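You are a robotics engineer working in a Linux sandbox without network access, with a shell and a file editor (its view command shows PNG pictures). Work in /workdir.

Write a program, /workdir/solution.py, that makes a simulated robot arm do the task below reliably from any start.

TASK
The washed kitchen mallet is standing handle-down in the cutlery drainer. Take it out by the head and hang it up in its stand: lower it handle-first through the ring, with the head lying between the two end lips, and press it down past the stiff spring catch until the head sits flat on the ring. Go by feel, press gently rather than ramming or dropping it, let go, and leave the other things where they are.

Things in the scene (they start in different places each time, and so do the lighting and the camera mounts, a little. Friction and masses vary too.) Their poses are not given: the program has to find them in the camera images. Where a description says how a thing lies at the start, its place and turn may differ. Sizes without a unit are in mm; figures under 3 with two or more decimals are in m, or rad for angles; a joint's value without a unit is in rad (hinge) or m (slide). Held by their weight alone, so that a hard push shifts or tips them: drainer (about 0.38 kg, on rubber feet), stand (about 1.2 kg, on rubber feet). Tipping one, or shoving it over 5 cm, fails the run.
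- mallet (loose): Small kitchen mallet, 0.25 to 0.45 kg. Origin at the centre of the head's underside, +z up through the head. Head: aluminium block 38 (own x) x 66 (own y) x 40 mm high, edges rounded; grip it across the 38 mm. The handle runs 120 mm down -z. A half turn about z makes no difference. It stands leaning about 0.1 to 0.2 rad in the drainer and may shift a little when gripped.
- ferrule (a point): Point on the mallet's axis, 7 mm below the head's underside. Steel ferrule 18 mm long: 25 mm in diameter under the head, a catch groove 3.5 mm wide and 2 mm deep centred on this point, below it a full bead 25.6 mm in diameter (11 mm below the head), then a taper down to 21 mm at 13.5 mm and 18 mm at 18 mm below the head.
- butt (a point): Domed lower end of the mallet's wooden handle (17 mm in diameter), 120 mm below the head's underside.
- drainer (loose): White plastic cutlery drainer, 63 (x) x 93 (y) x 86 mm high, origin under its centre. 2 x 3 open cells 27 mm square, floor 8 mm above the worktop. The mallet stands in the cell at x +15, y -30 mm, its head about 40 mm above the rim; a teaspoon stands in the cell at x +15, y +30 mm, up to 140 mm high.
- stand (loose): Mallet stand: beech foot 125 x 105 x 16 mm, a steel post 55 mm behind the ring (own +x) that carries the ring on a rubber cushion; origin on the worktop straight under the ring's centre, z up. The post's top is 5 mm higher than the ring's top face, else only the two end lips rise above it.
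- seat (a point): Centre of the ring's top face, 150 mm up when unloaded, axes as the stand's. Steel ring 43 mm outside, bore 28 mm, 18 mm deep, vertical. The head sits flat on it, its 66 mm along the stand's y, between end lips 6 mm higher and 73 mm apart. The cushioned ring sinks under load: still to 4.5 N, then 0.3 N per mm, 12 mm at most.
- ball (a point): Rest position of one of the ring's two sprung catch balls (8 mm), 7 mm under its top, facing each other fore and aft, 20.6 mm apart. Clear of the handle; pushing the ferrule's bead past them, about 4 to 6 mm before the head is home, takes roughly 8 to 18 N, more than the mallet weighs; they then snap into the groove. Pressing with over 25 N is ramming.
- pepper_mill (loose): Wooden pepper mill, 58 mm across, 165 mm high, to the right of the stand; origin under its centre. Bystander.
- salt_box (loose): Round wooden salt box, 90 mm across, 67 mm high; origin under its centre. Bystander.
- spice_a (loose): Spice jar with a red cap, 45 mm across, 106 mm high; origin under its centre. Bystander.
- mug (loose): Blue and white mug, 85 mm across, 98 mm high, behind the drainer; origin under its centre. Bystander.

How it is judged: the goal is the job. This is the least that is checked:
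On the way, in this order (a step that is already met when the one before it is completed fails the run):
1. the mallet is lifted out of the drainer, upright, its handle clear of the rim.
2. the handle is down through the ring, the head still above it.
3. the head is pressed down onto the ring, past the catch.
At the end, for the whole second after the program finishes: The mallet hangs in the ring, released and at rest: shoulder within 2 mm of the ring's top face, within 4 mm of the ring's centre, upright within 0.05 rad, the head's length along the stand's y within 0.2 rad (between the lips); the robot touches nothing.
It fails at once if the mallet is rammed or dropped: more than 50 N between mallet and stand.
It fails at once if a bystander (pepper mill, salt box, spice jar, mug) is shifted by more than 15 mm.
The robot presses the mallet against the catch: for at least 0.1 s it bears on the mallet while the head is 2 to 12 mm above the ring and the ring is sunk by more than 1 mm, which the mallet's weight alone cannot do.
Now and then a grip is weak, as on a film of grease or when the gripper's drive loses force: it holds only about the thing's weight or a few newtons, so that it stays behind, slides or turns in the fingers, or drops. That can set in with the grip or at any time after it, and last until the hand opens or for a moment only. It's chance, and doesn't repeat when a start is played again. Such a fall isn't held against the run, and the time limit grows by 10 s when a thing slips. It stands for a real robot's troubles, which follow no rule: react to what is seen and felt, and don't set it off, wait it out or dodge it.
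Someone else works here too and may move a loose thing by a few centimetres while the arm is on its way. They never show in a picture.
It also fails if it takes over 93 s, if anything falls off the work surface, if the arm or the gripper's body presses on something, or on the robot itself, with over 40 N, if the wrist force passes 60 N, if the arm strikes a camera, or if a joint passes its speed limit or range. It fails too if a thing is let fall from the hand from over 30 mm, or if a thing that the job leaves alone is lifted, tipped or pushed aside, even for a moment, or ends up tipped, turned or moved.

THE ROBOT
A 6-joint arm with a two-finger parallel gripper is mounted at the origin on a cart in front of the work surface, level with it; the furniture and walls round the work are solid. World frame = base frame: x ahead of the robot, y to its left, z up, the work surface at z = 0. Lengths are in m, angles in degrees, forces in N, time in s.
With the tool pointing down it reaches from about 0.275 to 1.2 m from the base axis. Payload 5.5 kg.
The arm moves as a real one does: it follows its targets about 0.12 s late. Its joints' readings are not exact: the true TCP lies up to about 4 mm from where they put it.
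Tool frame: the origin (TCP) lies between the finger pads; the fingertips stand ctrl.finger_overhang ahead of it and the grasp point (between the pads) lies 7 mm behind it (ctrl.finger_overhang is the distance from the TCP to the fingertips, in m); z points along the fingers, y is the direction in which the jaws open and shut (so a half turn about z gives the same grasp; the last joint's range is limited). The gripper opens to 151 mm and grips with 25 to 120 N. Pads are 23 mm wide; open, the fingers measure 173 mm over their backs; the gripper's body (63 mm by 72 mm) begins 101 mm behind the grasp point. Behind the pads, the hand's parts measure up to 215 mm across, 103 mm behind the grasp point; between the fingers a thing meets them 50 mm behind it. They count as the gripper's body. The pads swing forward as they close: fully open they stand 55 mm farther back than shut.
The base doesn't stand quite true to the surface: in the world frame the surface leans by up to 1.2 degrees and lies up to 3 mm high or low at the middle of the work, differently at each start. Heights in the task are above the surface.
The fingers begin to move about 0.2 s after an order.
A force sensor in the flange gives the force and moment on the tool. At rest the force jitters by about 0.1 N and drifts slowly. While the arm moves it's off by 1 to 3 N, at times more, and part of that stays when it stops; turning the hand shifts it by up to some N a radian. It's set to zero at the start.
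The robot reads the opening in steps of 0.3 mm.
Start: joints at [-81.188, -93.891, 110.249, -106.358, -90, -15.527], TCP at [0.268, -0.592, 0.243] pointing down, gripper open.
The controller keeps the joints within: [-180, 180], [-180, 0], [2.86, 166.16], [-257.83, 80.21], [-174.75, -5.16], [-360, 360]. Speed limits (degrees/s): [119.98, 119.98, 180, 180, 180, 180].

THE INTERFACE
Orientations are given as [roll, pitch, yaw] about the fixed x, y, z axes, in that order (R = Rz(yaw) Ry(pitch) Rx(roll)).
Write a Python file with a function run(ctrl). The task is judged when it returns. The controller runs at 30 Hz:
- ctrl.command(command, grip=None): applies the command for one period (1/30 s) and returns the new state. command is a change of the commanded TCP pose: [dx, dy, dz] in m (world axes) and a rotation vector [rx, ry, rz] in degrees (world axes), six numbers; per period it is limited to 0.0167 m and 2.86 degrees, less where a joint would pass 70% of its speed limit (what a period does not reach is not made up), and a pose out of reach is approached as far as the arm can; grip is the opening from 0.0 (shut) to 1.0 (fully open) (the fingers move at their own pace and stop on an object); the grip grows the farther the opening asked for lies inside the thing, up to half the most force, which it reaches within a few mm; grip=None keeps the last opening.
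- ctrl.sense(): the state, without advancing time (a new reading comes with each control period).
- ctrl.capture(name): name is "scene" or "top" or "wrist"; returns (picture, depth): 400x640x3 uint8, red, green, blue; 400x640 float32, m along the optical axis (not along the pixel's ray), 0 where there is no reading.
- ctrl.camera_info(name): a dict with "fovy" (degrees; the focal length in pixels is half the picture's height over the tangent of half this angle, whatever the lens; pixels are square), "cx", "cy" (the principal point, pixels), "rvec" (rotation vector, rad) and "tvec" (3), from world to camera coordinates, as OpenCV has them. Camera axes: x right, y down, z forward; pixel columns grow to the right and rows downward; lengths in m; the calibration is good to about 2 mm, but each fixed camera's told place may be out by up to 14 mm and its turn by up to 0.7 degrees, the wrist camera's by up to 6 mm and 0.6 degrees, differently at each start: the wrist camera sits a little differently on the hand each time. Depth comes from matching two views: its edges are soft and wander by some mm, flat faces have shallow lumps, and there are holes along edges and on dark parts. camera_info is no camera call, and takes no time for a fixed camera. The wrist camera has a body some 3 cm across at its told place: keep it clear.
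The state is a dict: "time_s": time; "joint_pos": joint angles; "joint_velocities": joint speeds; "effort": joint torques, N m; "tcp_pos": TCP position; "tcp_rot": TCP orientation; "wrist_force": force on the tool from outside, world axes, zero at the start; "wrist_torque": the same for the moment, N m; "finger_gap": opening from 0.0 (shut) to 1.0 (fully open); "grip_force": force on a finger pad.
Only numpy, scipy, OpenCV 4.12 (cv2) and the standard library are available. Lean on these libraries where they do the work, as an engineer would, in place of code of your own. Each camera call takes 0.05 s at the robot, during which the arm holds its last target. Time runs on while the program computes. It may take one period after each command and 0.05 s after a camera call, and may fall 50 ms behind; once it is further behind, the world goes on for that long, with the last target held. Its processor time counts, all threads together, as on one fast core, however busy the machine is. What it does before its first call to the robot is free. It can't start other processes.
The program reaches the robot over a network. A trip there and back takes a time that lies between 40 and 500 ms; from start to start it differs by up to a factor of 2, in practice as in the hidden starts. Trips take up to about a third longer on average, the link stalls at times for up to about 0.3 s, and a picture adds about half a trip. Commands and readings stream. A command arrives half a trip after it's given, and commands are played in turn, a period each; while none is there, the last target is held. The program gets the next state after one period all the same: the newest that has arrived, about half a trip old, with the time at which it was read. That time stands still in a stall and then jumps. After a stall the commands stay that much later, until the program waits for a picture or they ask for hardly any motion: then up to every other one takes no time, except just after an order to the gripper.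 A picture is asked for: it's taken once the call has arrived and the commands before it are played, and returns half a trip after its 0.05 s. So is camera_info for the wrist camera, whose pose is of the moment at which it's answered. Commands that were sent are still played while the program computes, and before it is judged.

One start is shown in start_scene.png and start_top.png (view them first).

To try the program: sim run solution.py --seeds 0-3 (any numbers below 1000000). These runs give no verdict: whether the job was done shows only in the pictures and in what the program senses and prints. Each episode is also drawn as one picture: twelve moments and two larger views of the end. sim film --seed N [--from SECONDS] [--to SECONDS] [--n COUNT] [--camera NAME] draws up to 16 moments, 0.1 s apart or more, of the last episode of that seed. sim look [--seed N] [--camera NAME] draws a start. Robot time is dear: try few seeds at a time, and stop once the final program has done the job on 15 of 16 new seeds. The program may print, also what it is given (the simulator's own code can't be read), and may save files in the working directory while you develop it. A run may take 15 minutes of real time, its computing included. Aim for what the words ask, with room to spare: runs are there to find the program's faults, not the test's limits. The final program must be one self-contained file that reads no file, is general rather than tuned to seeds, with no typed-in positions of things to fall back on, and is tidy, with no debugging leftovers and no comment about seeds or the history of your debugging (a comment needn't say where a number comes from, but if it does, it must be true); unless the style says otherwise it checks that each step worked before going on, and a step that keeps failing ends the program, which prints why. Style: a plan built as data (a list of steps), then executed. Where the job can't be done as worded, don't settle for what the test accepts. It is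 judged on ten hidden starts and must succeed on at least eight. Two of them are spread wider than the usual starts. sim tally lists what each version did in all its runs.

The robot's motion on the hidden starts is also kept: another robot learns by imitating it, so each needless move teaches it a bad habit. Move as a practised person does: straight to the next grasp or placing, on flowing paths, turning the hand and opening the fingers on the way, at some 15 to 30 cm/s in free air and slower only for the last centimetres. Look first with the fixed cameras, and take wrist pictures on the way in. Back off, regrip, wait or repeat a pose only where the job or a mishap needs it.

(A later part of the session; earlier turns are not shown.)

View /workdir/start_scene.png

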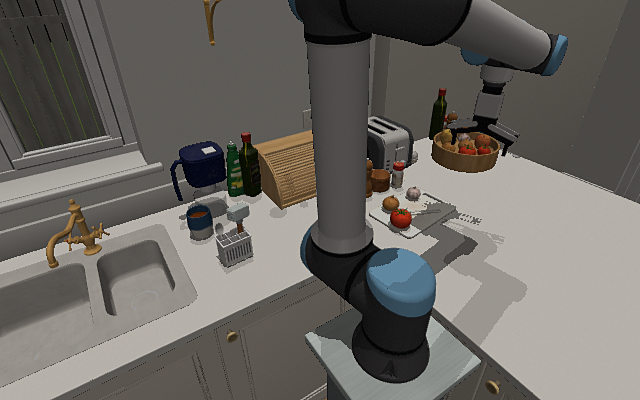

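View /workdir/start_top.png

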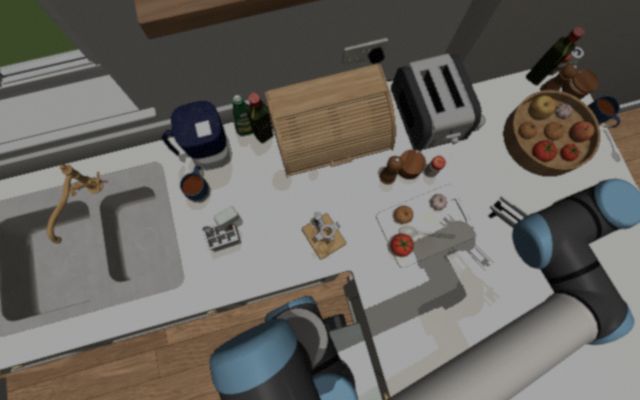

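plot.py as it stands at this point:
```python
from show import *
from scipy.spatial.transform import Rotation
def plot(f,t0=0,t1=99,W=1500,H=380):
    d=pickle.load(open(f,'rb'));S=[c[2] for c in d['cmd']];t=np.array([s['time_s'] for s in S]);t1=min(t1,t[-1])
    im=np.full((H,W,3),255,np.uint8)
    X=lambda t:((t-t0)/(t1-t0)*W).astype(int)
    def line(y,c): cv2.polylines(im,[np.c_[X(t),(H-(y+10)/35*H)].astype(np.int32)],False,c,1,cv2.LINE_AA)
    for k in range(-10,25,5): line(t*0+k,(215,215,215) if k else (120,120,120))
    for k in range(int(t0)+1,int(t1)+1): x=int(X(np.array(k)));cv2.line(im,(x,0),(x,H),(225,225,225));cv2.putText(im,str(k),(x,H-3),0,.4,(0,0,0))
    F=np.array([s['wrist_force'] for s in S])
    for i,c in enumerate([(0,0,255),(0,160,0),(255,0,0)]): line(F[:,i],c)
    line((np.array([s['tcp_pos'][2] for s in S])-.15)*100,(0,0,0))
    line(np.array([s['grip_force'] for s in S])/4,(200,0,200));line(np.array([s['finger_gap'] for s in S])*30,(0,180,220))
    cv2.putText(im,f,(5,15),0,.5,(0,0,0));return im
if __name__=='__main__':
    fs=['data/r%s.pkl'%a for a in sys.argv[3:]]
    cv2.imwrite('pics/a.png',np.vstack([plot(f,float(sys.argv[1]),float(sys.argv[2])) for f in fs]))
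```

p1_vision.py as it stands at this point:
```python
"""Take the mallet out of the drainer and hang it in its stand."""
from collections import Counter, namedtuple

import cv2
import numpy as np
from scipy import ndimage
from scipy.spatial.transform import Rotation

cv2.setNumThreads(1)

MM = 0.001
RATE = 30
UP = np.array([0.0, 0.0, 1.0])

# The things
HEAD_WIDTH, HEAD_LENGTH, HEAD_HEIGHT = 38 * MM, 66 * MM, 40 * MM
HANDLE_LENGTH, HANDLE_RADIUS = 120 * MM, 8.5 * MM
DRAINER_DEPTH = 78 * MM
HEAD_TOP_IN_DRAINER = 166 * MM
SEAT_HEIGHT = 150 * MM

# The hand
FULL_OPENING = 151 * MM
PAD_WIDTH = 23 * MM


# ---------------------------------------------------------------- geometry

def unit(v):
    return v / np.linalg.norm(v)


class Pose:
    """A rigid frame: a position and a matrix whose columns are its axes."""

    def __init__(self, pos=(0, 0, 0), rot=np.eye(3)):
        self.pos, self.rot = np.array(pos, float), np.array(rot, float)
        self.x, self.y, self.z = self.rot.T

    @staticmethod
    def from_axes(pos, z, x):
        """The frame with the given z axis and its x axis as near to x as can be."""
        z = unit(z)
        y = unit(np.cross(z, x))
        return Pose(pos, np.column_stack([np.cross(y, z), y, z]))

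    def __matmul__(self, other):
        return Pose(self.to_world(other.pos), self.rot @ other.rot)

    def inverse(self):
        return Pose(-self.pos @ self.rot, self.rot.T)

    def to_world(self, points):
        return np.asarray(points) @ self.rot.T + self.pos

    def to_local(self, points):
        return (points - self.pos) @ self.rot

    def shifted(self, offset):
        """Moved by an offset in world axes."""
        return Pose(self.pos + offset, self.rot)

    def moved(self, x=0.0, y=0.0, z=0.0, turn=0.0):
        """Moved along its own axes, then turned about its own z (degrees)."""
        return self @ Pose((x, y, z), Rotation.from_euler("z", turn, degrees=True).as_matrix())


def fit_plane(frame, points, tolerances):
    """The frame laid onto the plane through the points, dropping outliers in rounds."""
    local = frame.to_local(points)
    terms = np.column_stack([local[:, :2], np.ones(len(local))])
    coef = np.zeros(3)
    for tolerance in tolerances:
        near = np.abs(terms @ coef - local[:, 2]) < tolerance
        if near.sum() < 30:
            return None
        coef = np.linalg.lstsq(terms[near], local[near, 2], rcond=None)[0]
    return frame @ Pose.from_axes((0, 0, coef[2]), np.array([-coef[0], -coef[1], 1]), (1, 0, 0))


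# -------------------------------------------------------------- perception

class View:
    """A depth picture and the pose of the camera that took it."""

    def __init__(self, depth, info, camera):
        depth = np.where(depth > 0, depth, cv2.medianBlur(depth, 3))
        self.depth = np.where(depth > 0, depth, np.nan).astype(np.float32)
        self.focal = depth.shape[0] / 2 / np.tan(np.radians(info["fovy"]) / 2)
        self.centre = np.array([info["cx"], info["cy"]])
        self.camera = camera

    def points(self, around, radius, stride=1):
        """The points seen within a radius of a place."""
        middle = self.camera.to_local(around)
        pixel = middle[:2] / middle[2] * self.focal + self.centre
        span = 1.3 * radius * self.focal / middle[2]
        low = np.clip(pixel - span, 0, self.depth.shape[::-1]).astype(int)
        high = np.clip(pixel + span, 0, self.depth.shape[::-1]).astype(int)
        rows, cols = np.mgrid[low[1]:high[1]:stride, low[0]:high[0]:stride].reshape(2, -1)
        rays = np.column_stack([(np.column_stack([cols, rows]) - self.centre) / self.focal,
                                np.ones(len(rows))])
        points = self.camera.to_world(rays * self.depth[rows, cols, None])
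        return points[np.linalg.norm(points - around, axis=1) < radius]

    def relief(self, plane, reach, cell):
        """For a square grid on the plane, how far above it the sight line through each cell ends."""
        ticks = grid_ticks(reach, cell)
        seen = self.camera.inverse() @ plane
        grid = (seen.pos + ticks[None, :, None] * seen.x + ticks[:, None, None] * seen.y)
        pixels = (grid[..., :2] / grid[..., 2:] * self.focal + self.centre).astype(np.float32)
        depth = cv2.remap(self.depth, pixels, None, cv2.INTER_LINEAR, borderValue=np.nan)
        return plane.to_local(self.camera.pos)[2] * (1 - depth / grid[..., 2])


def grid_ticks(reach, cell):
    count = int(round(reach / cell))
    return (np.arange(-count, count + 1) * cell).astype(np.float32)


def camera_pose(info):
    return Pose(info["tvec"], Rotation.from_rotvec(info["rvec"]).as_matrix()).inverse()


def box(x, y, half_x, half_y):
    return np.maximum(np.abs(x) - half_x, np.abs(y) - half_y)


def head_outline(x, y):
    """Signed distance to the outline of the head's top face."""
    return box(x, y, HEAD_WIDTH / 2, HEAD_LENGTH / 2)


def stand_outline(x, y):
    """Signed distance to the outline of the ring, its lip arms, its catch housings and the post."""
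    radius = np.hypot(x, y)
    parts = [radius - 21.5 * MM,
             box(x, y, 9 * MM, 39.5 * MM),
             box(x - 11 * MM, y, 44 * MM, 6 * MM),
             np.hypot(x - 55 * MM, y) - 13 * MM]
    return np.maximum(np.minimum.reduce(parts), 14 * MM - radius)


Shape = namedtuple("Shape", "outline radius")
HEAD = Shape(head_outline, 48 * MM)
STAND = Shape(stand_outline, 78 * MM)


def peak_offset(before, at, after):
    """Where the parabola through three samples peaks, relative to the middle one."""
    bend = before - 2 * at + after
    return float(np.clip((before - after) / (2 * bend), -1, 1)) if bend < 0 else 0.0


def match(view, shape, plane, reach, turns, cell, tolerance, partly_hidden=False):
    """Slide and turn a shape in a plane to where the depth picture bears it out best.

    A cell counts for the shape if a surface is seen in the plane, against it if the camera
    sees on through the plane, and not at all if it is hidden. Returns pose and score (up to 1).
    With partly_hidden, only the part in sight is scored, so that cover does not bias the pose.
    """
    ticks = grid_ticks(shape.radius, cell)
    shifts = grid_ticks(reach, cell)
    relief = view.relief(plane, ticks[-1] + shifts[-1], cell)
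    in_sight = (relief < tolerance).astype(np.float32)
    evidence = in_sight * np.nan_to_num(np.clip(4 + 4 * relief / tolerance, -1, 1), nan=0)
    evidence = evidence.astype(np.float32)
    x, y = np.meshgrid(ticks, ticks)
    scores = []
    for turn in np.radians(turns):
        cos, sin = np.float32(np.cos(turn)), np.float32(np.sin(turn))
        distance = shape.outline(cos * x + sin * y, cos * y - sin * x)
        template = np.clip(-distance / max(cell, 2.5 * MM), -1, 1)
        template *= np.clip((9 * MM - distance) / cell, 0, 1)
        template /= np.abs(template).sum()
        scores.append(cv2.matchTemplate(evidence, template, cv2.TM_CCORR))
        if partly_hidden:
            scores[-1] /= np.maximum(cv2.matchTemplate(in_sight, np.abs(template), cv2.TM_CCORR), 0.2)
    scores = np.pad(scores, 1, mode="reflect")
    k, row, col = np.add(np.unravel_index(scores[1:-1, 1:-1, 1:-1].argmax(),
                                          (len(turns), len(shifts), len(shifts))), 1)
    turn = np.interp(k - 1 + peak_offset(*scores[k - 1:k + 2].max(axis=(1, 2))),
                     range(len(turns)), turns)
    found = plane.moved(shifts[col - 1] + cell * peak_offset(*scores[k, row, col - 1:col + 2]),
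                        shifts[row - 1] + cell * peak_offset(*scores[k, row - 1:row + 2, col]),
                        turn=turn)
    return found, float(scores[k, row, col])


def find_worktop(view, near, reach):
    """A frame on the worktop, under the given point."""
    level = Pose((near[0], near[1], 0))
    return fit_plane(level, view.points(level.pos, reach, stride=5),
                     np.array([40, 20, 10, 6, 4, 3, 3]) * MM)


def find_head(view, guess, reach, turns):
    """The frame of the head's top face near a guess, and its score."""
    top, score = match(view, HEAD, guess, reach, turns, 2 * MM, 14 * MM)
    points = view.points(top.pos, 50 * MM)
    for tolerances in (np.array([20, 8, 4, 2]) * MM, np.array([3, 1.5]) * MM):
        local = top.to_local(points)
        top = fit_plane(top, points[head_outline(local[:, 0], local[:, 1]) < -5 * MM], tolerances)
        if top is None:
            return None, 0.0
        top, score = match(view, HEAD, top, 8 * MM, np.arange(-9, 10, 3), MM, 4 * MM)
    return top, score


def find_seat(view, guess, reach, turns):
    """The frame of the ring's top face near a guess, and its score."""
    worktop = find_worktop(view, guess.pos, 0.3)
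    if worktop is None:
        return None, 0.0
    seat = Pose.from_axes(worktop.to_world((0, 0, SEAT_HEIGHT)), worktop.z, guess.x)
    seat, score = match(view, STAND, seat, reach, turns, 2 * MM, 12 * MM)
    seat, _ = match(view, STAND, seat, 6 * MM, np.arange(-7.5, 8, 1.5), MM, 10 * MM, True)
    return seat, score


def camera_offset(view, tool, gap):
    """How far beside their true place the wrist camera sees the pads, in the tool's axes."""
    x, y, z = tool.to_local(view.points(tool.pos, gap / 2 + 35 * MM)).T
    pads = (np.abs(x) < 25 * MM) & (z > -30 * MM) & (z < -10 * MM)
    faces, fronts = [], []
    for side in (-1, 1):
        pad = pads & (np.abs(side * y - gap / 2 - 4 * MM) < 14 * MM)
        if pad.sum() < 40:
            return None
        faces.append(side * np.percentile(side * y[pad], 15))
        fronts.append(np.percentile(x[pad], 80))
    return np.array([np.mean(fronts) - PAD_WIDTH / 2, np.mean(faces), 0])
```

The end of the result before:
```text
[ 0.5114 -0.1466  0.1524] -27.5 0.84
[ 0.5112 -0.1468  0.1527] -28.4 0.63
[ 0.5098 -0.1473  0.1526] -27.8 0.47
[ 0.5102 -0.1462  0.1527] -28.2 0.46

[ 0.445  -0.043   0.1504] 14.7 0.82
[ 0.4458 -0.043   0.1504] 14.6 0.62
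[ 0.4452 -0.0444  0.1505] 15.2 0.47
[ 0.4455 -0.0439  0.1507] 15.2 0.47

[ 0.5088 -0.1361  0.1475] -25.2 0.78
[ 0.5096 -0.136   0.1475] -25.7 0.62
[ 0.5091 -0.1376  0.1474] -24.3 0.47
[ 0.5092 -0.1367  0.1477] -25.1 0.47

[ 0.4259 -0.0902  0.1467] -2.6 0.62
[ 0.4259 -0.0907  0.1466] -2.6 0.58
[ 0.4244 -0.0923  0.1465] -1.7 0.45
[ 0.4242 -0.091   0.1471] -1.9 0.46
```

```bash
cd /workdir; python3 - <<'E'
s=open('p1_vision.py').read()
s=s.replace('''PAD_WIDTH = 23 * MM
''','''PAD_WIDTH = 23 * MM
OPEN, SQUEEZE, LET_GO = 70 * MM, 28 * MM, 58 * MM
GRIP_DEPTH = 21 * MM            # TCP below the head's top face

# Speeds (m/s, rad/s)
TRAVEL, NEAR, FINAL = 0.28, 0.15, 0.08
ENTER, PRESS, CREEP = 0.04, 0.015, 0.003
TURN_SPEED = np.radians(55)

# Forces (N)
TOUCH, BUMP, PRESS_LIMIT = 3.5, 8.0, 20.0
CUSHION_LIMIT = 9.5             # more than the cushion gives before it bottoms out
MALLET_WEIGHT = 3.4
SIDE_DEADBAND, SIDE_YIELD = 1.5, 0.3 * MM       # N, and m/s per N beyond that

# Heights of the head's underside above the unloaded seat
CATCH_MET = 10 * MM
PRESSED_HOME = -9.5 * MM
PRESSED_DEEPEST = -13 * MM

ATTEMPTS = 4
''')
open('p1_vision.py','w').write(s)
E
cat > p3_task.py <<'E'


# ------------------------------------------------------------------- steps

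GRASP = Pose((0, 0, -GRIP_DEPTH), [[0, 1, 0], [1, 0, 0], [0, 0, -1]])    # head's top face in the tool
ANY_TURN = np.arange(-180, 180, 15)
SOME_TURN = np.arange(-30, 31, 10)


class Setback(Exception):
    """A step did not work; names the entry of REMEDIES to go on with."""

    def __init__(self, why, remedy):
        super().__init__(why)
        self.remedy = remedy


class Job:
    """What is known so far."""

    def __init__(self, robot):
        self.robot = robot
        self.head = None            # the head's top face, where it was last seen standing
        self.seat = None
        self.held = GRASP           # the head's top face in the tool's frame
        self.calibrated = False
        self.tare = None            # force reading with the mallet hanging free
        self.descent = None         # the rest of the path down into the stand
        self.sidestep = np.zeros(3)
        self.contact = None         # height at which the catch was first felt

    def tool_for(self, top):
        """The tool pose that puts the head's top face there, by the smaller turn of the hand."""
        options = [top.moved(turn=turn) @ self.held.inverse() for turn in (0, 180)]
        return max(options, key=lambda tool: tool.x @ self.robot.target.x)

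    def over_seat(self, height):
        """The tool pose that holds the head's underside at a height above the seat."""
        return self.tool_for(self.seat.moved(z=height + HEAD_HEIGHT))

    def height(self, tool):
        return self.seat.to_local((tool @ self.held).pos)[2] - HEAD_HEIGHT

    def load(self):
        """The force that the stand puts on the mallet."""
        return self.robot.force - self.tare

    def lost(self):
        return self.robot.gap < HEAD_WIDTH - 6 * MM

    def feel_along(self, pose):
        """Take one step of a path, giving way to sideways force."""
        side = self.load() * (1, 1, 0)
        excess = np.linalg.norm(side) - SIDE_DEADBAND
        if excess > 0:
            self.sidestep = np.clip(self.sidestep + unit(side) * excess * SIDE_YIELD / RATE,
                                    -4 * MM, 4 * MM)
        self.robot.step(pose.shifted(self.sidestep))
        if self.lost():
            raise Setback("the mallet slipped from the fingers", "search")

    def ease(self, height, speed):
        """The path straight along the ring's axis to a height, without the sidestep."""
        goal = self.robot.target.shifted(self.seat.z * (height - self.height(self.robot.target)))
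        offset = -self.sidestep
        return [pose.shifted(offset) for pose in self.robot.path([(goal, speed)], 0.3)]


def level(pose, height):
    return Pose.from_axes((pose.pos[0], pose.pos[1], height), UP, pose.x)


def survey(job):
    for camera in ("top", "scene"):
        view = job.robot.look_from(camera)
        worktop = find_worktop(view, np.array([WORKSPACE_REACH, 0, 0]), WORKSPACE_REACH)
        if worktop is None:
            continue
        head, head_score = match(view, HEAD, worktop.moved(z=HEAD_TOP_IN_DRAINER - 3 * MM),
                                 WORKSPACE_REACH, ANY_TURN[:12], 4 * MM, 15 * MM)
        seat, seat_score = match(view, STAND, worktop.moved(z=SEAT_HEIGHT - 3 * MM),
                                 WORKSPACE_REACH, ANY_TURN, 4 * MM, 20 * MM)
        print("DBG survey", head.pos, head_score, seat.pos, seat_score)
        if job.head is None and head_score > 0.5:
            job.head = level(head, HEAD_TOP_IN_DRAINER)
        if job.seat is None and seat_score > 0.35:
            job.seat = level(seat, SEAT_HEIGHT)
        if job.head and job.seat:
            return
    raise Setback("the fixed cameras do not show the mallet and the stand", "start over")


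def reach(job):
    job.held = GRASP
    hover = job.tool_for(level(job.head, job.head.pos[2] + 85 * MM))
    job.robot.move([(hover, TRAVEL)], ramp=0.6, opening=OPEN)


def sight_head(job):
    robot = job.robot
    view = robot.look()
    first = not job.calibrated
    if first:
        offset = camera_offset(view, robot.tool, robot.gap)
        if offset is None:
            raise Setback("the wrist camera does not show the pads", "reach")
        robot.mount = robot.mount.shifted(-offset)
        view.camera = robot.tool @ robot.mount
        job.calibrated = True
    head, score = find_head(view, level(job.head, job.head.pos[2]), 70 * MM, SOME_TURN)
    print("DBG head", head and (head.pos, head.z), score)
    if score < 0.6:
        raise Setback("the head is not where it was seen", "search")
    if first:       # the fixed camera errs much the same at the stand
        job.seat = job.seat.shifted(np.clip(head.pos - job.head.pos, -20 * MM, 20 * MM) * (1, 1, 0))
    job.head = head


def grip(job):
    robot = job.robot
    job.held = GRASP
    grasp = job.tool_for(job.head)
    before = robot.force
    if robot.move([(grasp.moved(z=-45 * MM), NEAR), (grasp, FINAL)], ramp=0.4, opening=SQUEEZE,
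                  opening_at=-3, until=lambda: np.linalg.norm(robot.force - before) > BUMP):
        robot.move([(grasp.moved(z=-60 * MM), NEAR)], ramp=0.2, opening=OPEN)
        raise Setback("the fingers bumped into something", "reach")
    job.tare = robot.force - MALLET_WEIGHT * UP
    robot.hold(0.9, until=lambda: robot.state["grip_force"] > 25)
    print("DBG grip", robot.gap, robot.state["grip_force"], robot.state["time_s"])
    if abs(robot.gap - HEAD_WIDTH) > 5 * MM:
        robot.step(robot.target, OPEN)
        robot.hold(0.8, until=lambda: robot.gap > OPEN - 5 * MM)
        robot.move([(grasp.moved(z=-60 * MM), NEAR)], ramp=0.3)
        raise Setback("the fingers did not close on the head", "reach")


def aiming_pose(job):
    """Short of the ring and above it, where the camera sees the ring past the head."""
    return job.over_seat(HANDLE_LENGTH + 35 * MM).moved(x=-38 * MM)


def carry(job):
    robot = job.robot
    # Halfway between the handle's lean and the vertical, it draws away from both walls of the cell.
    clear = robot.target.shifted(unit(job.head.z + UP) * (DRAINER_DEPTH + 20 * MM))
    aim = aiming_pose(job)
    way = aim.pos - clear.pos
    share = min(0.4, 45 * MM / np.linalg.norm(way[:2]))
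    upright = Pose.from_axes(clear.pos + way * (share, share, 0.9), -UP, clear.x)
    if robot.move([(clear, NEAR), (upright, 0.22), (aim, TRAVEL)], until=job.lost):
        raise Setback("the mallet slipped from the fingers", "search")


def back_to_aim(job):
    robot = job.robot
    aim = aiming_pose(job)
    above = robot.target.shifted(UP * max(aim.pos[2] - robot.target.pos[2], 0))
    if robot.move([(above, FINAL), (aim, NEAR)], ramp=0.3, until=job.lost):
        raise Setback("the mallet slipped from the fingers", "search")


def sight_held(job, view):
    """Measure how the head lies between the pads, which leave it one turn and two shifts."""
    tool = job.robot.tool
    top, score = find_head(view, tool @ job.held, 14 * MM, [-3, 0, 3])
    if job.lost() or score < 0.4:
        raise Setback("the mallet is not in the fingers", "search")
    held = tool.inverse() @ top
    print("DBG held", held.pos, held.z, score)
    job.held = Pose.from_axes(held.pos * (1, 0, 1), held.z * (1, 0, 1), GRASP.x)


def sight_ring(job):
    view = job.robot.look()
    job.tare = job.robot.force
    sight_held(job, view)
    seat, score = find_seat(view, job.seat, 80 * MM, SOME_TURN)
    print("DBG seat", seat and (seat.pos, seat.x, seat.pos - job.seat.pos), score, job.robot.state["time_s"])
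    if score > 0.25:
        job.seat = seat
    if score < 0.5:
        raise Setback("the ring is not in clear sight", "aim")


def thread(job):
    robot = job.robot
    job.sidestep = np.zeros(3)
    job.descent = iter(robot.path([(job.over_seat(HANDLE_LENGTH + 12 * MM), 0.12),
                                   (job.over_seat(HANDLE_LENGTH - 20 * MM), ENTER),
                                   (job.over_seat(50 * MM), 0.12),
                                   (job.over_seat(CATCH_MET + 4 * MM), ENTER),
                                   (job.over_seat(PRESSED_HOME), PRESS)], 0.4))
    for pose in job.descent:
        job.feel_along(pose)
        if job.height(robot.tool) < 45 * MM:
            return
        if job.load()[2] > TOUCH or np.linalg.norm(job.load()) > BUMP:
            raise Setback("the handle caught on the way into the ring", "aim")


def start_press(job):
    job.sidestep = np.zeros(3)
    job.descent = iter(job.ease(PRESSED_HOME, PRESS))


def press(job):
    robot = job.robot
    job.contact = None
    travel = CATCH_MET - PRESSED_HOME
    for pose in job.descent:
        job.feel_along(pose)
        if job.contact is None and job.load()[2] > TOUCH:
            job.contact = job.height(robot.tool)
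        if job.load()[2] > PRESS_LIMIT:
            break
        if job.contact is not None and job.height(pose) < job.contact - travel - 2 * MM:
            break
    # Once past the catch only the cushion pushes back; while it is more, the bead is not through.
    robot.hold(0.4, until=lambda: job.height(robot.tool) < job.height(robot.target) + 1.5 * MM)
    if job.load()[2] > CUSHION_LIMIT:
        for pose in job.ease(job.height(robot.target) + PRESSED_DEEPEST - PRESSED_HOME, CREEP):
            if not CUSHION_LIMIT < job.load()[2] < PRESS_LIMIT:
                break
            job.feel_along(pose)
    print("DBG press", job.contact, job.height(robot.tool), job.load(), job.sidestep, robot.state["time_s"])
    as_expected = job.contact is not None and abs(job.contact - CATCH_MET) < 3.5 * MM
    for pose in job.ease(job.height(robot.target) - PRESSED_HOME, ENTER):
        job.feel_along(pose)
    if not as_expected:
        view = robot.look()
        sight_held(job, view)
        seat, score = find_seat(view, job.seat, 50 * MM, [-10, 0, 10])
        print("DBG recheck", seat.pos - job.seat.pos, score)
        if score > 0.3 and np.linalg.norm(seat.pos - job.seat.pos) > 10 * MM:
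            job.seat = seat
            raise Setback("the handle is not in the ring", "aim")


def let_go(job):
    robot = job.robot
    robot.step(robot.target, LET_GO)
    if not robot.hold(1.5, until=lambda: robot.gap > HEAD_WIDTH + 4 * MM):
        raise Setback("the fingers did not open", "let go")
    job.held = GRASP
    robot.move([(robot.target.moved(z=-70 * MM), NEAR)], ramp=0.4)


def inspect(job):
    view = job.robot.look()
    top, score = find_head(view, job.seat.moved(z=HEAD_HEIGHT + 5 * MM), 20 * MM, SOME_TURN)
    if score < 0.6:
        raise Setback("the head is not on the stand", "search")
    seat, score = find_seat(view, job.seat, 20 * MM, [-10, 0, 10])
    if score > 0.3:
        job.seat = seat
    job.head = top
    found = job.seat.inverse() @ top
    print("DBG end", found.pos, found.z, found.x, score)
    if found.pos[2] > HEAD_HEIGHT + 2.5 * MM:
        raise Setback(f"the head is {(found.pos[2] - HEAD_HEIGHT) / MM:.0f} mm above the ring",
                      "press again")


def search(job):
    robot = job.robot
    robot.step(robot.target, OPEN)
    robot.hold(1.0)
    robot.look()
    robot.look_from("top")
    raise Setback("lost", "search")


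# -------------------------------------------------------------------- plan

Step = namedtuple("Step", "name action")

PLAN = [
    Step("survey", survey),
    Step("reach", reach),
    Step("sight the head", sight_head),
    Step("grip", grip),
    Step("carry", carry),
    Step("sight the ring", sight_ring),
    Step("thread", thread),
    Step("press", press),
    Step("let go", let_go),
    Step("inspect", inspect),
]


def plan_from(name):
    return PLAN[[step.name for step in PLAN].index(name):]


REMEDIES = {
    "start over": PLAN,
    "reach": plan_from("reach"),
    "aim": [Step("back to aim", back_to_aim)] + plan_from("sight the ring"),
    "let go": plan_from("let go"),
    "press again": [Step("grip again", grip), Step("start the press", start_press)] + plan_from("press"),
    "search": [Step("search", search)],
}
WORKSPACE_REACH = 0.55


def run(ctrl):
    job = Job(Robot(ctrl))
    steps, setbacks = list(PLAN), Counter()
    while steps:
        step = steps.pop(0)
        try:
            step.action(job)
        except Setback as setback:
            print(f"{job.robot.state['time_s']:.1f} s, {step.name}: {setback}")
            setbacks[step.name] += 1
            if setbacks[step.name] >= ATTEMPTS:
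                print(f"Giving up: '{step.name}' failed {ATTEMPTS} times.")
                return
            steps = list(REMEDIES[setback.remedy])
    print("The mallet hangs in its stand.")
E
sed -i 's/^_run = run/np.set_printoptions(precision=4,suppress=True)\n_run = run/' logwrap.py
cat p1_vision.py p2_motion.py p3_task.py logwrap.py > dev.py; sim run dev.py --seeds 4-11
```

```text
seed 4: ran (16.91 s, 0.05 s of it while the program computed)
  peaks (forces smoothed over 0.04 s; joint_speed as a share of its limit): {'wrist_N': 6.33, 'joint_speed': 0.33}
  printed:
    DBG survey [0.4849 0.1728 0.1532] 0.7510476112365723 [ 0.5319 -0.1768  0.1374] 0.5535640120506287
    DBG head (array([0.4961, 0.1706, 0.1612]), array([ 0.138 , -0.1638,  0.9768])) 0.9100266695022583
    DBG grip 0.03714920424403183 26.67718380689621 6.0917
    DBG held [ 0.0009 -0.0003 -0.0171] [ 0.008   0.0061 -0.9999] 0.733258068561554
    DBG seat (array([ 0.5475, -0.1744,  0.1468]), array([ 0.9105, -0.4133, -0.0106]), array([ 0.0044,  0.0046, -0.0032])) 0.776780366897583 8.9333
    DBG press 0.007616934917920683 -0.008371921157148847 [-2.1459  0.5763  7.4377] [-0.0003  0.0001  0.    ] 13.3583
    DBG end [0.0004 0.0033 0.0404] [0.0067 0.0079 0.9999] [ 0.9998  0.0167 -0.0069] 0.4787541627883911
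    The mallet hangs in its stand.
    data/r221364219.pkl
seed 5: ran (15.55 s)
  peaks (forces smoothed over 0.04 s; joint_speed as a share of its limit): {'wrist_N': 5.49, 'joint_speed': 0.27}
  printed:
    DBG survey [ 0.5854 -0.0026  0.1519] 0.7749375104904175 [ 0.4377 -0.0981  0.1346] 0.6791943311691284
    DBG head (array([ 0.5897, -0.005 ,  0.1605]), array([ 0.1104, -0.1946,  0.9746])) 0.9242590665817261
    DBG grip 0.03714920424403183 26.151313483715057 5.4083
    DBG held [ 0.0018 -0.0001 -0.021 ] [ 0.0044 -0.0004 -1.    ] 0.7270108461380005
    DBG seat (array([ 0.4404, -0.0959,  0.1437]), array([ 0.961 , -0.2763, -0.0103]), array([-0.0016,  0.0046, -0.0063])) 0.8530081510543823 7.65
    DBG press 0.009540209185074686 -0.008394125379695284 [ 0.8938 -0.5815  7.87  ] [ 0.0001 -0.0001  0.    ] 12.1083
    DBG end [0.0008 0.002  0.041 ] [-0.0002 -0.0014  1.    ] [ 0.9999 -0.0103  0.0002] 0.46636486053466797
    The mallet hangs in its stand.
    data/r221353620.pkl
seed 6: ran (15.87 s)
  peaks (forces smoothed over 0.04 s; joint_speed as a share of its limit): {'wrist_N': 6.83, 'joint_speed': 0.32}
  printed:
    DBG survey [0.4809 0.0666 0.1717] 0.7418836355209351 [ 0.4706 -0.0785  0.1562] 0.48980283737182617
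    DBG head (array([0.4923, 0.0678, 0.1708]), array([ 0.1971, -0.0969,  0.9756])) 0.9271687865257263
    DBG grip 0.03609781167108753 61.34851098060608 5.4917
    DBG held [ 0.0028  0.0001 -0.0209] [ 0.0052  0.0045 -1.    ] 0.7399777770042419
    DBG seat (array([ 0.4743, -0.0763,  0.1547]), array([ 0.9881, -0.1529, -0.0148]), array([-0.0076,  0.001 ,  0.0047])) 0.8663365840911865 7.85
    DBG press 0.009312593029781914 -0.008618237074290512 [-2.1505 -0.7358  8.363 ] [-0.0006 -0.      0.    ] 12.3833
    DBG end [0.0004 0.0035 0.0412] [0.0083 0.0117 0.9999] [ 0.9999 -0.0108 -0.0082] 0.47673267126083374
    The mallet hangs in its stand.
    data/r221363203.pkl
seed 7: ran (17.34 s, 0.05 s of it while the program computed)
  peaks (forces smoothed over 0.04 s; joint_speed as a share of its limit): {'wrist_N': 6.77, 'joint_speed': 0.3}
  printed:
    DBG survey [0.5678 0.2262 0.1716] 0.733275294303894 [ 0.4714 -0.0096  0.1498] 0.613794207572937
    DBG head (array([0.5744, 0.229 , 0.1728]), array([ 0.1809, -0.1166,  0.9766])) 0.9216796159744263
    DBG grip 0.03609781167108753 61.63361191749573 6.4167
    DBG held [ 0.0028 -0.0005 -0.0205] [ 0.0003  0.     -1.    ] 0.7425625920295715
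    DBG seat (array([ 0.4718, -0.0074,  0.1541]), array([ 0.948 , -0.3182, -0.0028]), array([-0.0062, -0.0006,  0.0041])) 0.8280739784240723 8.9417
    DBG press 0.006813762315994988 -0.008240324923656797 [-0.977  -0.8001  7.2344] [-0. -0.  0.] 13.6667
    DBG end [0.0003 0.0023 0.0398] [-0.0017  0.003   1.    ] [ 1.     -0.0066  0.0017] 0.4777979850769043
    The mallet hangs in its stand.
    data/r221361644.pkl
seed 8: ran (16.11 s, 0.05 s of it while the program computed)
  peaks (forces smoothed over 0.04 s; joint_speed as a share of its limit): {'wrist_N': 5.06, 'joint_speed': 0.31}
  printed:
    DBG survey [ 0.5644 -0.0101  0.1686] 0.6937304735183716 [ 0.4628 -0.2312  0.1545] 0.5093019604682922
    DBG head (array([ 0.5733, -0.0051,  0.1642]), array([ 0.142 , -0.1676,  0.9756])) 0.91241455078125
    DBG grip 0.03644827586206897 49.241843819618225 5.375
    DBG held [ 0.0018 -0.0002 -0.0206] [ 0.0007  0.0093 -1.    ] 0.7386069893836975
    DBG seat (array([ 0.467 , -0.2188,  0.1509]), array([ 0.9942,  0.1069, -0.0153]), array([-0.0047,  0.0073,  0.0009])) 0.7718415260314941 7.8083
    DBG press 0.00611166743751608 -0.008257324481948283 [ 1.8461 -1.2054  7.6058] [0.0005 0.0001 0.    ] 12.3833
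    DBG held [ 0.0023 -0.0002 -0.0206] [ 0.0001  0.0078 -1.    ] 0.7619781494140625
    DBG recheck [ 0.0012 -0.0017 -0.0001] 0.39103370904922485
    DBG end [0.0009 0.0027 0.0401] [-0.0036 -0.0012  1.    ] [ 1.     -0.0052  0.0036] 0.46492546796798706
    The mallet hangs in its stand.
    data/r221426044.pkl
seed 9: ran (16.49 s)
  peaks (forces smoothed over 0.04 s; joint_speed as a share of its limit): {'wrist_N': 6.37, 'joint_speed': 0.32}
  printed:
    DBG survey [0.4981 0.1562 0.1619] 0.8009725213050842 [ 0.5758 -0.0857  0.1477] 0.4939045310020447
    DBG head (array([0.4891, 0.1517, 0.1636]), array([ 0.2015, -0.0722,  0.9768])) 0.9156291484832764
    DBG grip 0.03644827586206897 48.701940178871155 5.8583
    DBG held [ 0.0011  0.0002 -0.0203] [ 0.0006  0.0086 -1.    ] 0.7358063459396362
    DBG seat (array([ 0.5634, -0.0921,  0.15  ]), array([ 0.9928,  0.1183, -0.0192]), array([-0.0034, -0.0019, -0.    ])) 0.804705023765564 8.3667
    DBG press 0.0069466854784466445 -0.008237255352031105 [0.0302 1.1445 7.7804] [0. 0. 0.] 12.9
    DBG end [0.     0.0006 0.04  ] [-0.0027 -0.0074  1.    ] [1.     0.0087 0.0028] 0.4679683446884155
    The mallet hangs in its stand.
    data/r221426138.pkl
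seed 10: ran (16.57 s)
  peaks (forces smoothed over 0.04 s; joint_speed as a share of its limit): {'wrist_N': 5.87, 'joint_speed': 0.3}
  printed:
    DBG survey [0.504  0.0271 0.1628] 0.7197620272636414 [ 0.512  -0.2014  0.1431] 0.5411113500595093
    DBG head (array([0.5118, 0.0241, 0.1632]), array([ 0.1982, -0.1073,  0.9743])) 0.9212527871131897
    DBG grip 0.03644827586206897 60.775233374106165 5.75
    DBG held [ 0.0006 -0.0003 -0.0207] [-0.0045 -0.002  -1.    ] 0.7362926006317139
    DBG seat (array([ 0.5181, -0.2026,  0.1462]), array([ 0.9264, -0.3762, -0.0135]), array([-0.0017,  0.0017, -0.0038])) 0.7774275541305542 8.3583
    DBG press 0.0083406415301394 -0.00840855819451563 [-2.0487  1.0403  7.5323] [-0.0002  0.0002  0.    ] 12.85
    DBG end [0.0005 0.0005 0.0406] [ 0.0016 -0.0043  1.    ] [ 1.     -0.0011 -0.0016] 0.4489532709121704
    The mallet hangs in its stand.
    data/r221426199.pkl
seed 11: ran (16.93 s)
  peaks (forces smoothed over 0.04 s; joint_speed as a share of its limit): {'wrist_N': 6.97, 'joint_speed': 0.3}
  printed:
    DBG survey [0.5593 0.0777 0.1555] 0.7453529834747314 [ 0.3905 -0.1721  0.1418] 0.5374588370323181
    DBG head (array([0.582 , 0.0783, 0.1581]), array([ 0.1894, -0.0854,  0.9782])) 0.8769704699516296
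    DBG grip 0.03644827586206897 61.37664198875427 5.95
    DBG held [ 0.0006 -0.0001 -0.0205] [-0.001   0.0007 -1.    ] 0.7430614233016968
    DBG seat (array([ 0.402 , -0.1719,  0.1448]), array([ 0.9192, -0.3938, -0.0023]), array([-0.0085, -0.0003, -0.0052])) 0.8696735501289368 8.6333
    DBG press 0.008531709524117255 -0.008649195552981555 [ 1.7608 -1.4072  7.2254] [ 0.0008 -0.0005  0.    ] 13.2333
    DBG end [0.0009 0.0008 0.0397] [-0.0035 -0.005   1.    ] [0.9999 0.0108 0.0035] 0.45486101508140564
    The mallet hangs in its stand.
    data/r221429469.pkl
seed 4 drawn, picture: /workdir/pics/film_22_4.png
seed 5 drawn, picture: /workdir/pics/film_22_5.png
seed 6 drawn, picture: /workdir/pics/film_22_6.png
seed 7 drawn, picture: /workdir/pics/film_22_7.png
seed 8 drawn, picture: /workdir/pics/film_22_8.png
seed 9 drawn, picture: /workdir/pics/film_22_9.png
seed 10 drawn, picture: /workdir/pics/film_22_10.png
seed 11 drawn, picture: /workdir/pics/film_22_11.png
8 run
```

```bash
cd /workdir; python3 plot.py 4 99 221364219 221353620 221363203 221426044; sim tally
```

View /workdir/pics/a.png

View /workdir/pics/film_22_6.png

```text
version 1, probe.py: 6 runs, on seeds 0-5; peak wrist force 0 N, highest fall 0 mm, largest shift of a thing to be left alone 0 mm
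version 2, probe2.py: 4 runs, on seeds 0-3; peak wrist force 2 N, highest fall 0 mm, largest shift of a thing to be left alone 0 mm
version 3, dev.py: 4 runs, on seeds 0-3; peak wrist force 9 N, highest fall 0 mm, largest shift of a thing to be left alone 0 mm
version 4, dev.py: 8 runs, on seeds 4-11; peak wrist force 7 N, highest fall 0 mm, largest shift of a thing to be left alone 0 mm
The program as it stands hasn't run.
```

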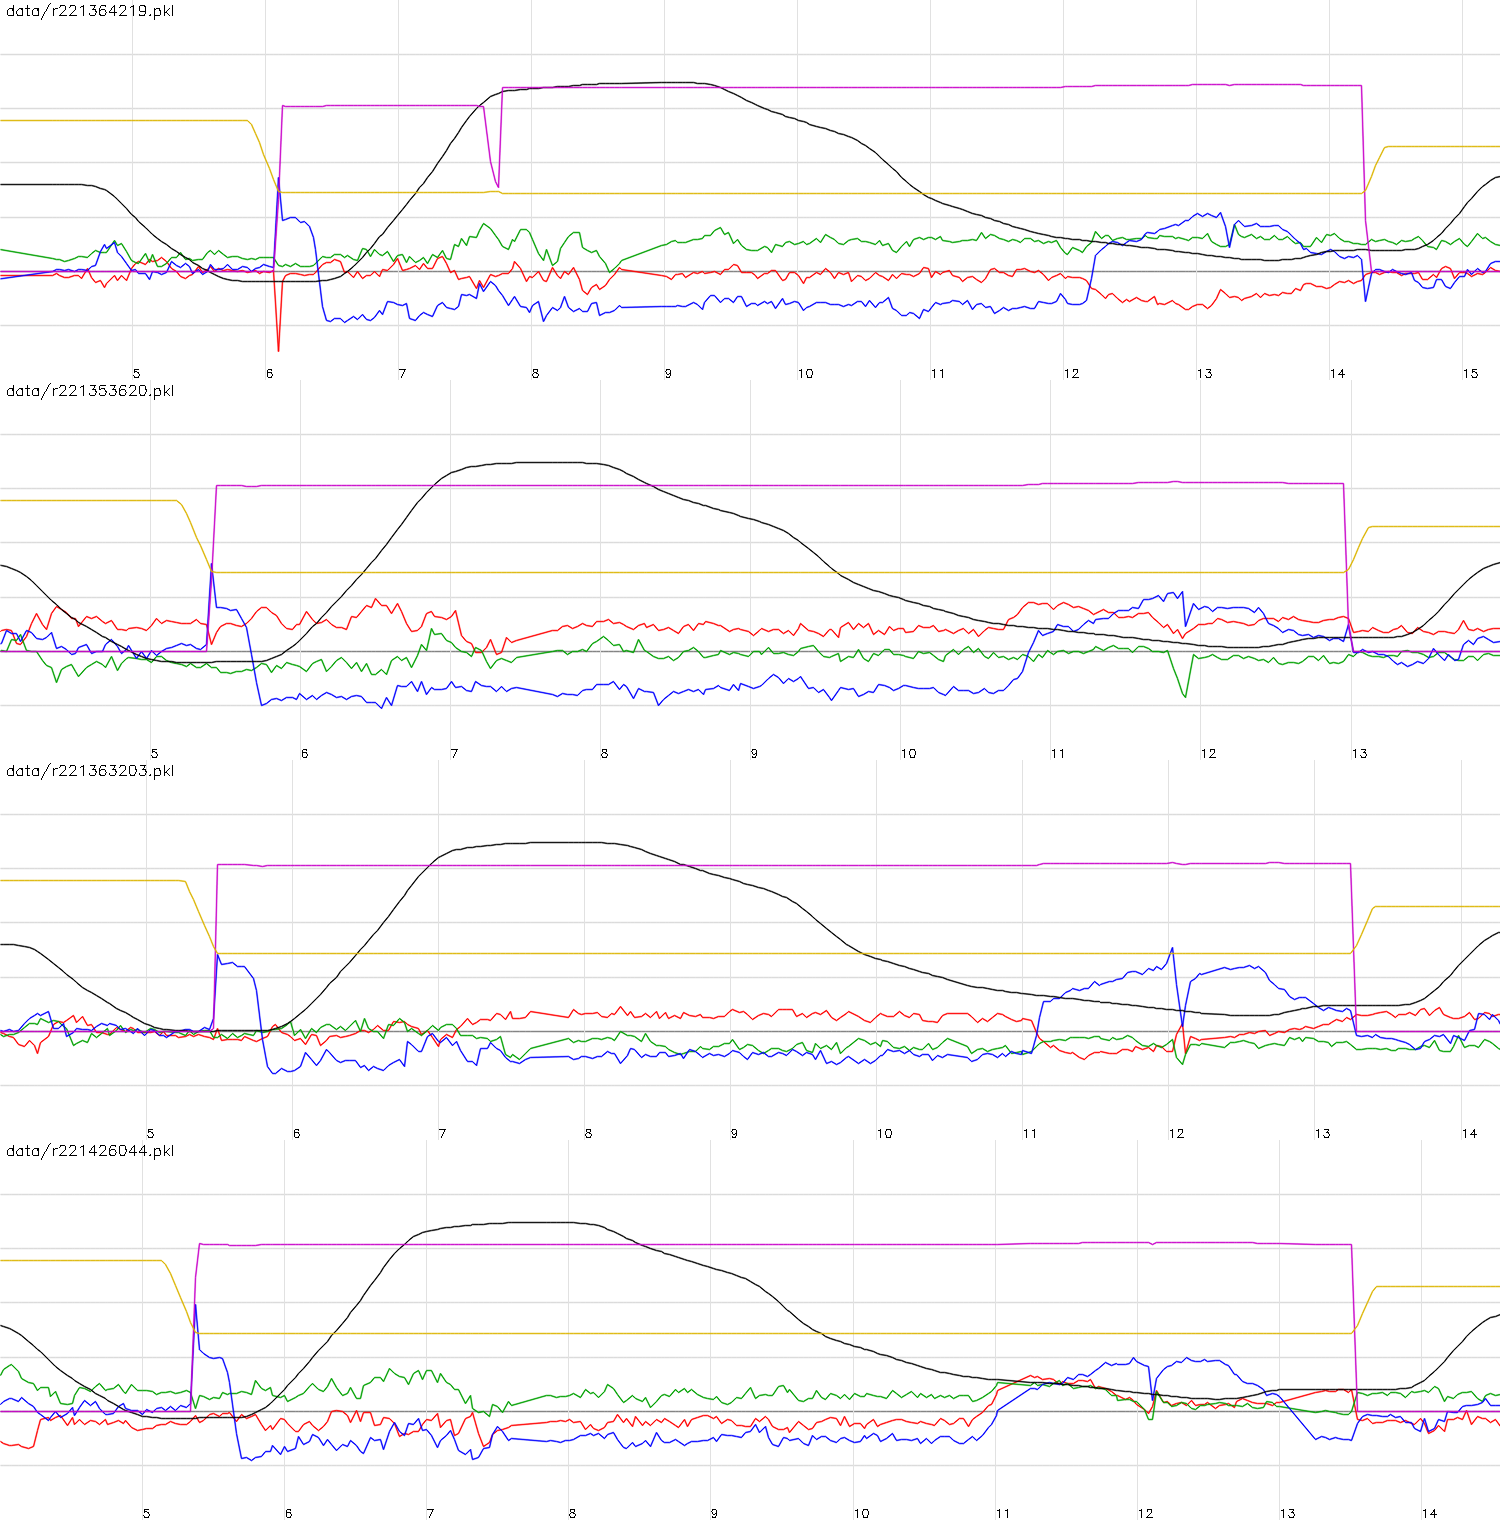

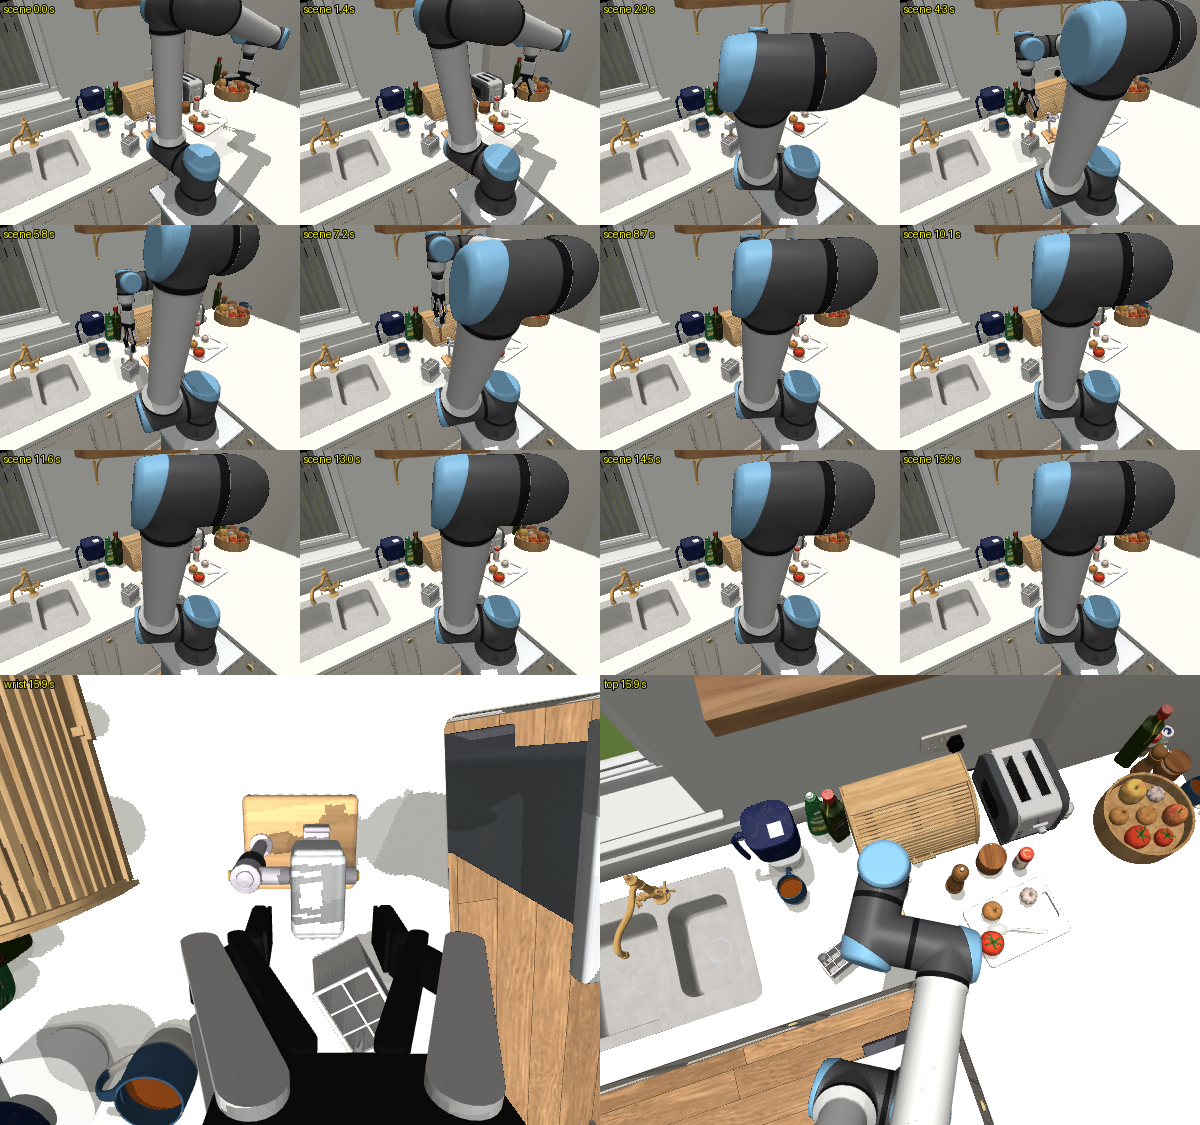

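```bash
cd /workdir; cat > t3.py <<'E'
import glob,pickle,time,sys
from p1_vision import *
np.set_printoptions(precision=4,suppress=True,linewidth=200)
for f in sorted(glob.glob('data/r*.pkl')):
    d=pickle.load(open(f,'rb'));P=d['pics'];ci=d['top']
    v=View(P[0][2],ci,camera_pose(ci));w=find_worktop(v,np.array([.55,0,0]),.55);out=[]
    for sh,z,tol,tn in((HEAD,.163,.015,np.arange(0,180,15)),(STAND,.147,.02,np.arange(0,360,15))):
        v=View(P[0][2],ci,camera_pose(ci))
        h,s=match(v,sh,w.moved(z=z),.55,tn,4*MM,tol)
        m=v.camera.to_local(h.pos);px=(m[:2]/m[2]*v.focal+v.centre).astype(int)
        v.depth[px[1]-22:px[1]+22,px[0]-22:px[0]+22]=np.nan
        h2,s2=match(v,sh,w.moved(z=z),.55,tn,4*MM,tol);out+=[round(s,2),round(s2,2),h2.pos[:2].round(2)]
    C=np.cumsum([c[0][:3] for c in d['cmd']],0)+P[0][3]['tcp_pos']
    print(out,[(round(np.linalg.norm(p[3]['tcp_pos']-C[p[4]-1])*1000,2),round(float(abs(p[3]['joint_velocities']).max()),1)) for p in P[1:]])
E
python3 t3.py | sed 's/np.float64//g'
```

```text
[0.73, 0.59, array([ 0.8 , -0.27]), 0.48, 0.32, array([0.84, 0.55])] [((0.02), 0.1), ((0.46), 0.1), ((0.42), 0.2), ((0.47), 0.1), ((0.16), 0.5)]
[0.79, 0.58, array([ 0.81, -0.12]), 0.53, 0.34, array([ 0.72, -0.06])] [((0.07), 0.2), ((0.41), 0.1), ((0.35), 0.2), ((0.39), 0.1), ((0.02), 0.0)]
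[0.79, 0.65, array([ 0.79, -0.1 ]), 0.66, 0.37, array([0.48, 0.27])] [((0.05), 0.2), ((0.49), 0.2), ((0.51), 0.1), ((0.55), 0.2), ((0.06), 0.2)]
[0.85, 0.61, array([ 0.8 , -0.12]), 0.56, 0.33, array([0.59, 0.26])] [((0.04), 0.1), ((0.46), 0.1), ((0.42), 0.2), ((0.45), 0.1), ((0.04), 0.1)]
[0.77, 0.59, array([ 0.8 , -0.13]), 0.68, 0.36, array([0.56, 0.01])] [((0.06), 0.3), ((0.37), 0.2), ((0.04), 0.2)]
[0.73, 0.62, array([ 0.8 , -0.25]), 0.61, 0.33, array([0.57, 0.23])] [((0.07), 0.2), ((0.26), 0.1), ((0.07), 0.2)]
[0.74, 0.6, array([ 0.8 , -0.12]), 0.49, 0.33, array([0.45, 0.07])] [((0.08), 0.2), ((0.34), 0.3), ((0.03), 0.1)]
[0.75, 0.65, array([ 0.79, -0.12]), 0.55, 0.33, array([ 0.6, -0.5])] [((0.02), 0.1), ((0.47), 0.1), ((0.04), 0.0)]
[0.69, 0.63, array([ 0.8 , -0.26]), 0.51, 0.34, array([ 0.89, -0.52])] [((0.07), 0.4), ((0.35), 0.3), ((0.28), 0.1), ((0.04), 0.2)]
[0.8, 0.62, array([ 0.67, -0.53]), 0.49, 0.34, array([0.47, 0.16])] [((0.08), 0.2), ((0.53), 0.1), ((0.07), 0.2)]
[0.72, 0.57, array([ 0.8 , -0.25]), 0.54, 0.34, array([ 0.7 , -0.07])] [((0.06), 0.2), ((0.53), 0.4), ((0.08), 0.5)]
[0.75, 0.66, array([ 0.64, -0.54]), 0.54, 0.3, array([ 0.69, -0.07])] [((0.02), 0.0), ((0.39), 0.3), ((0.04), 0.1)]
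```

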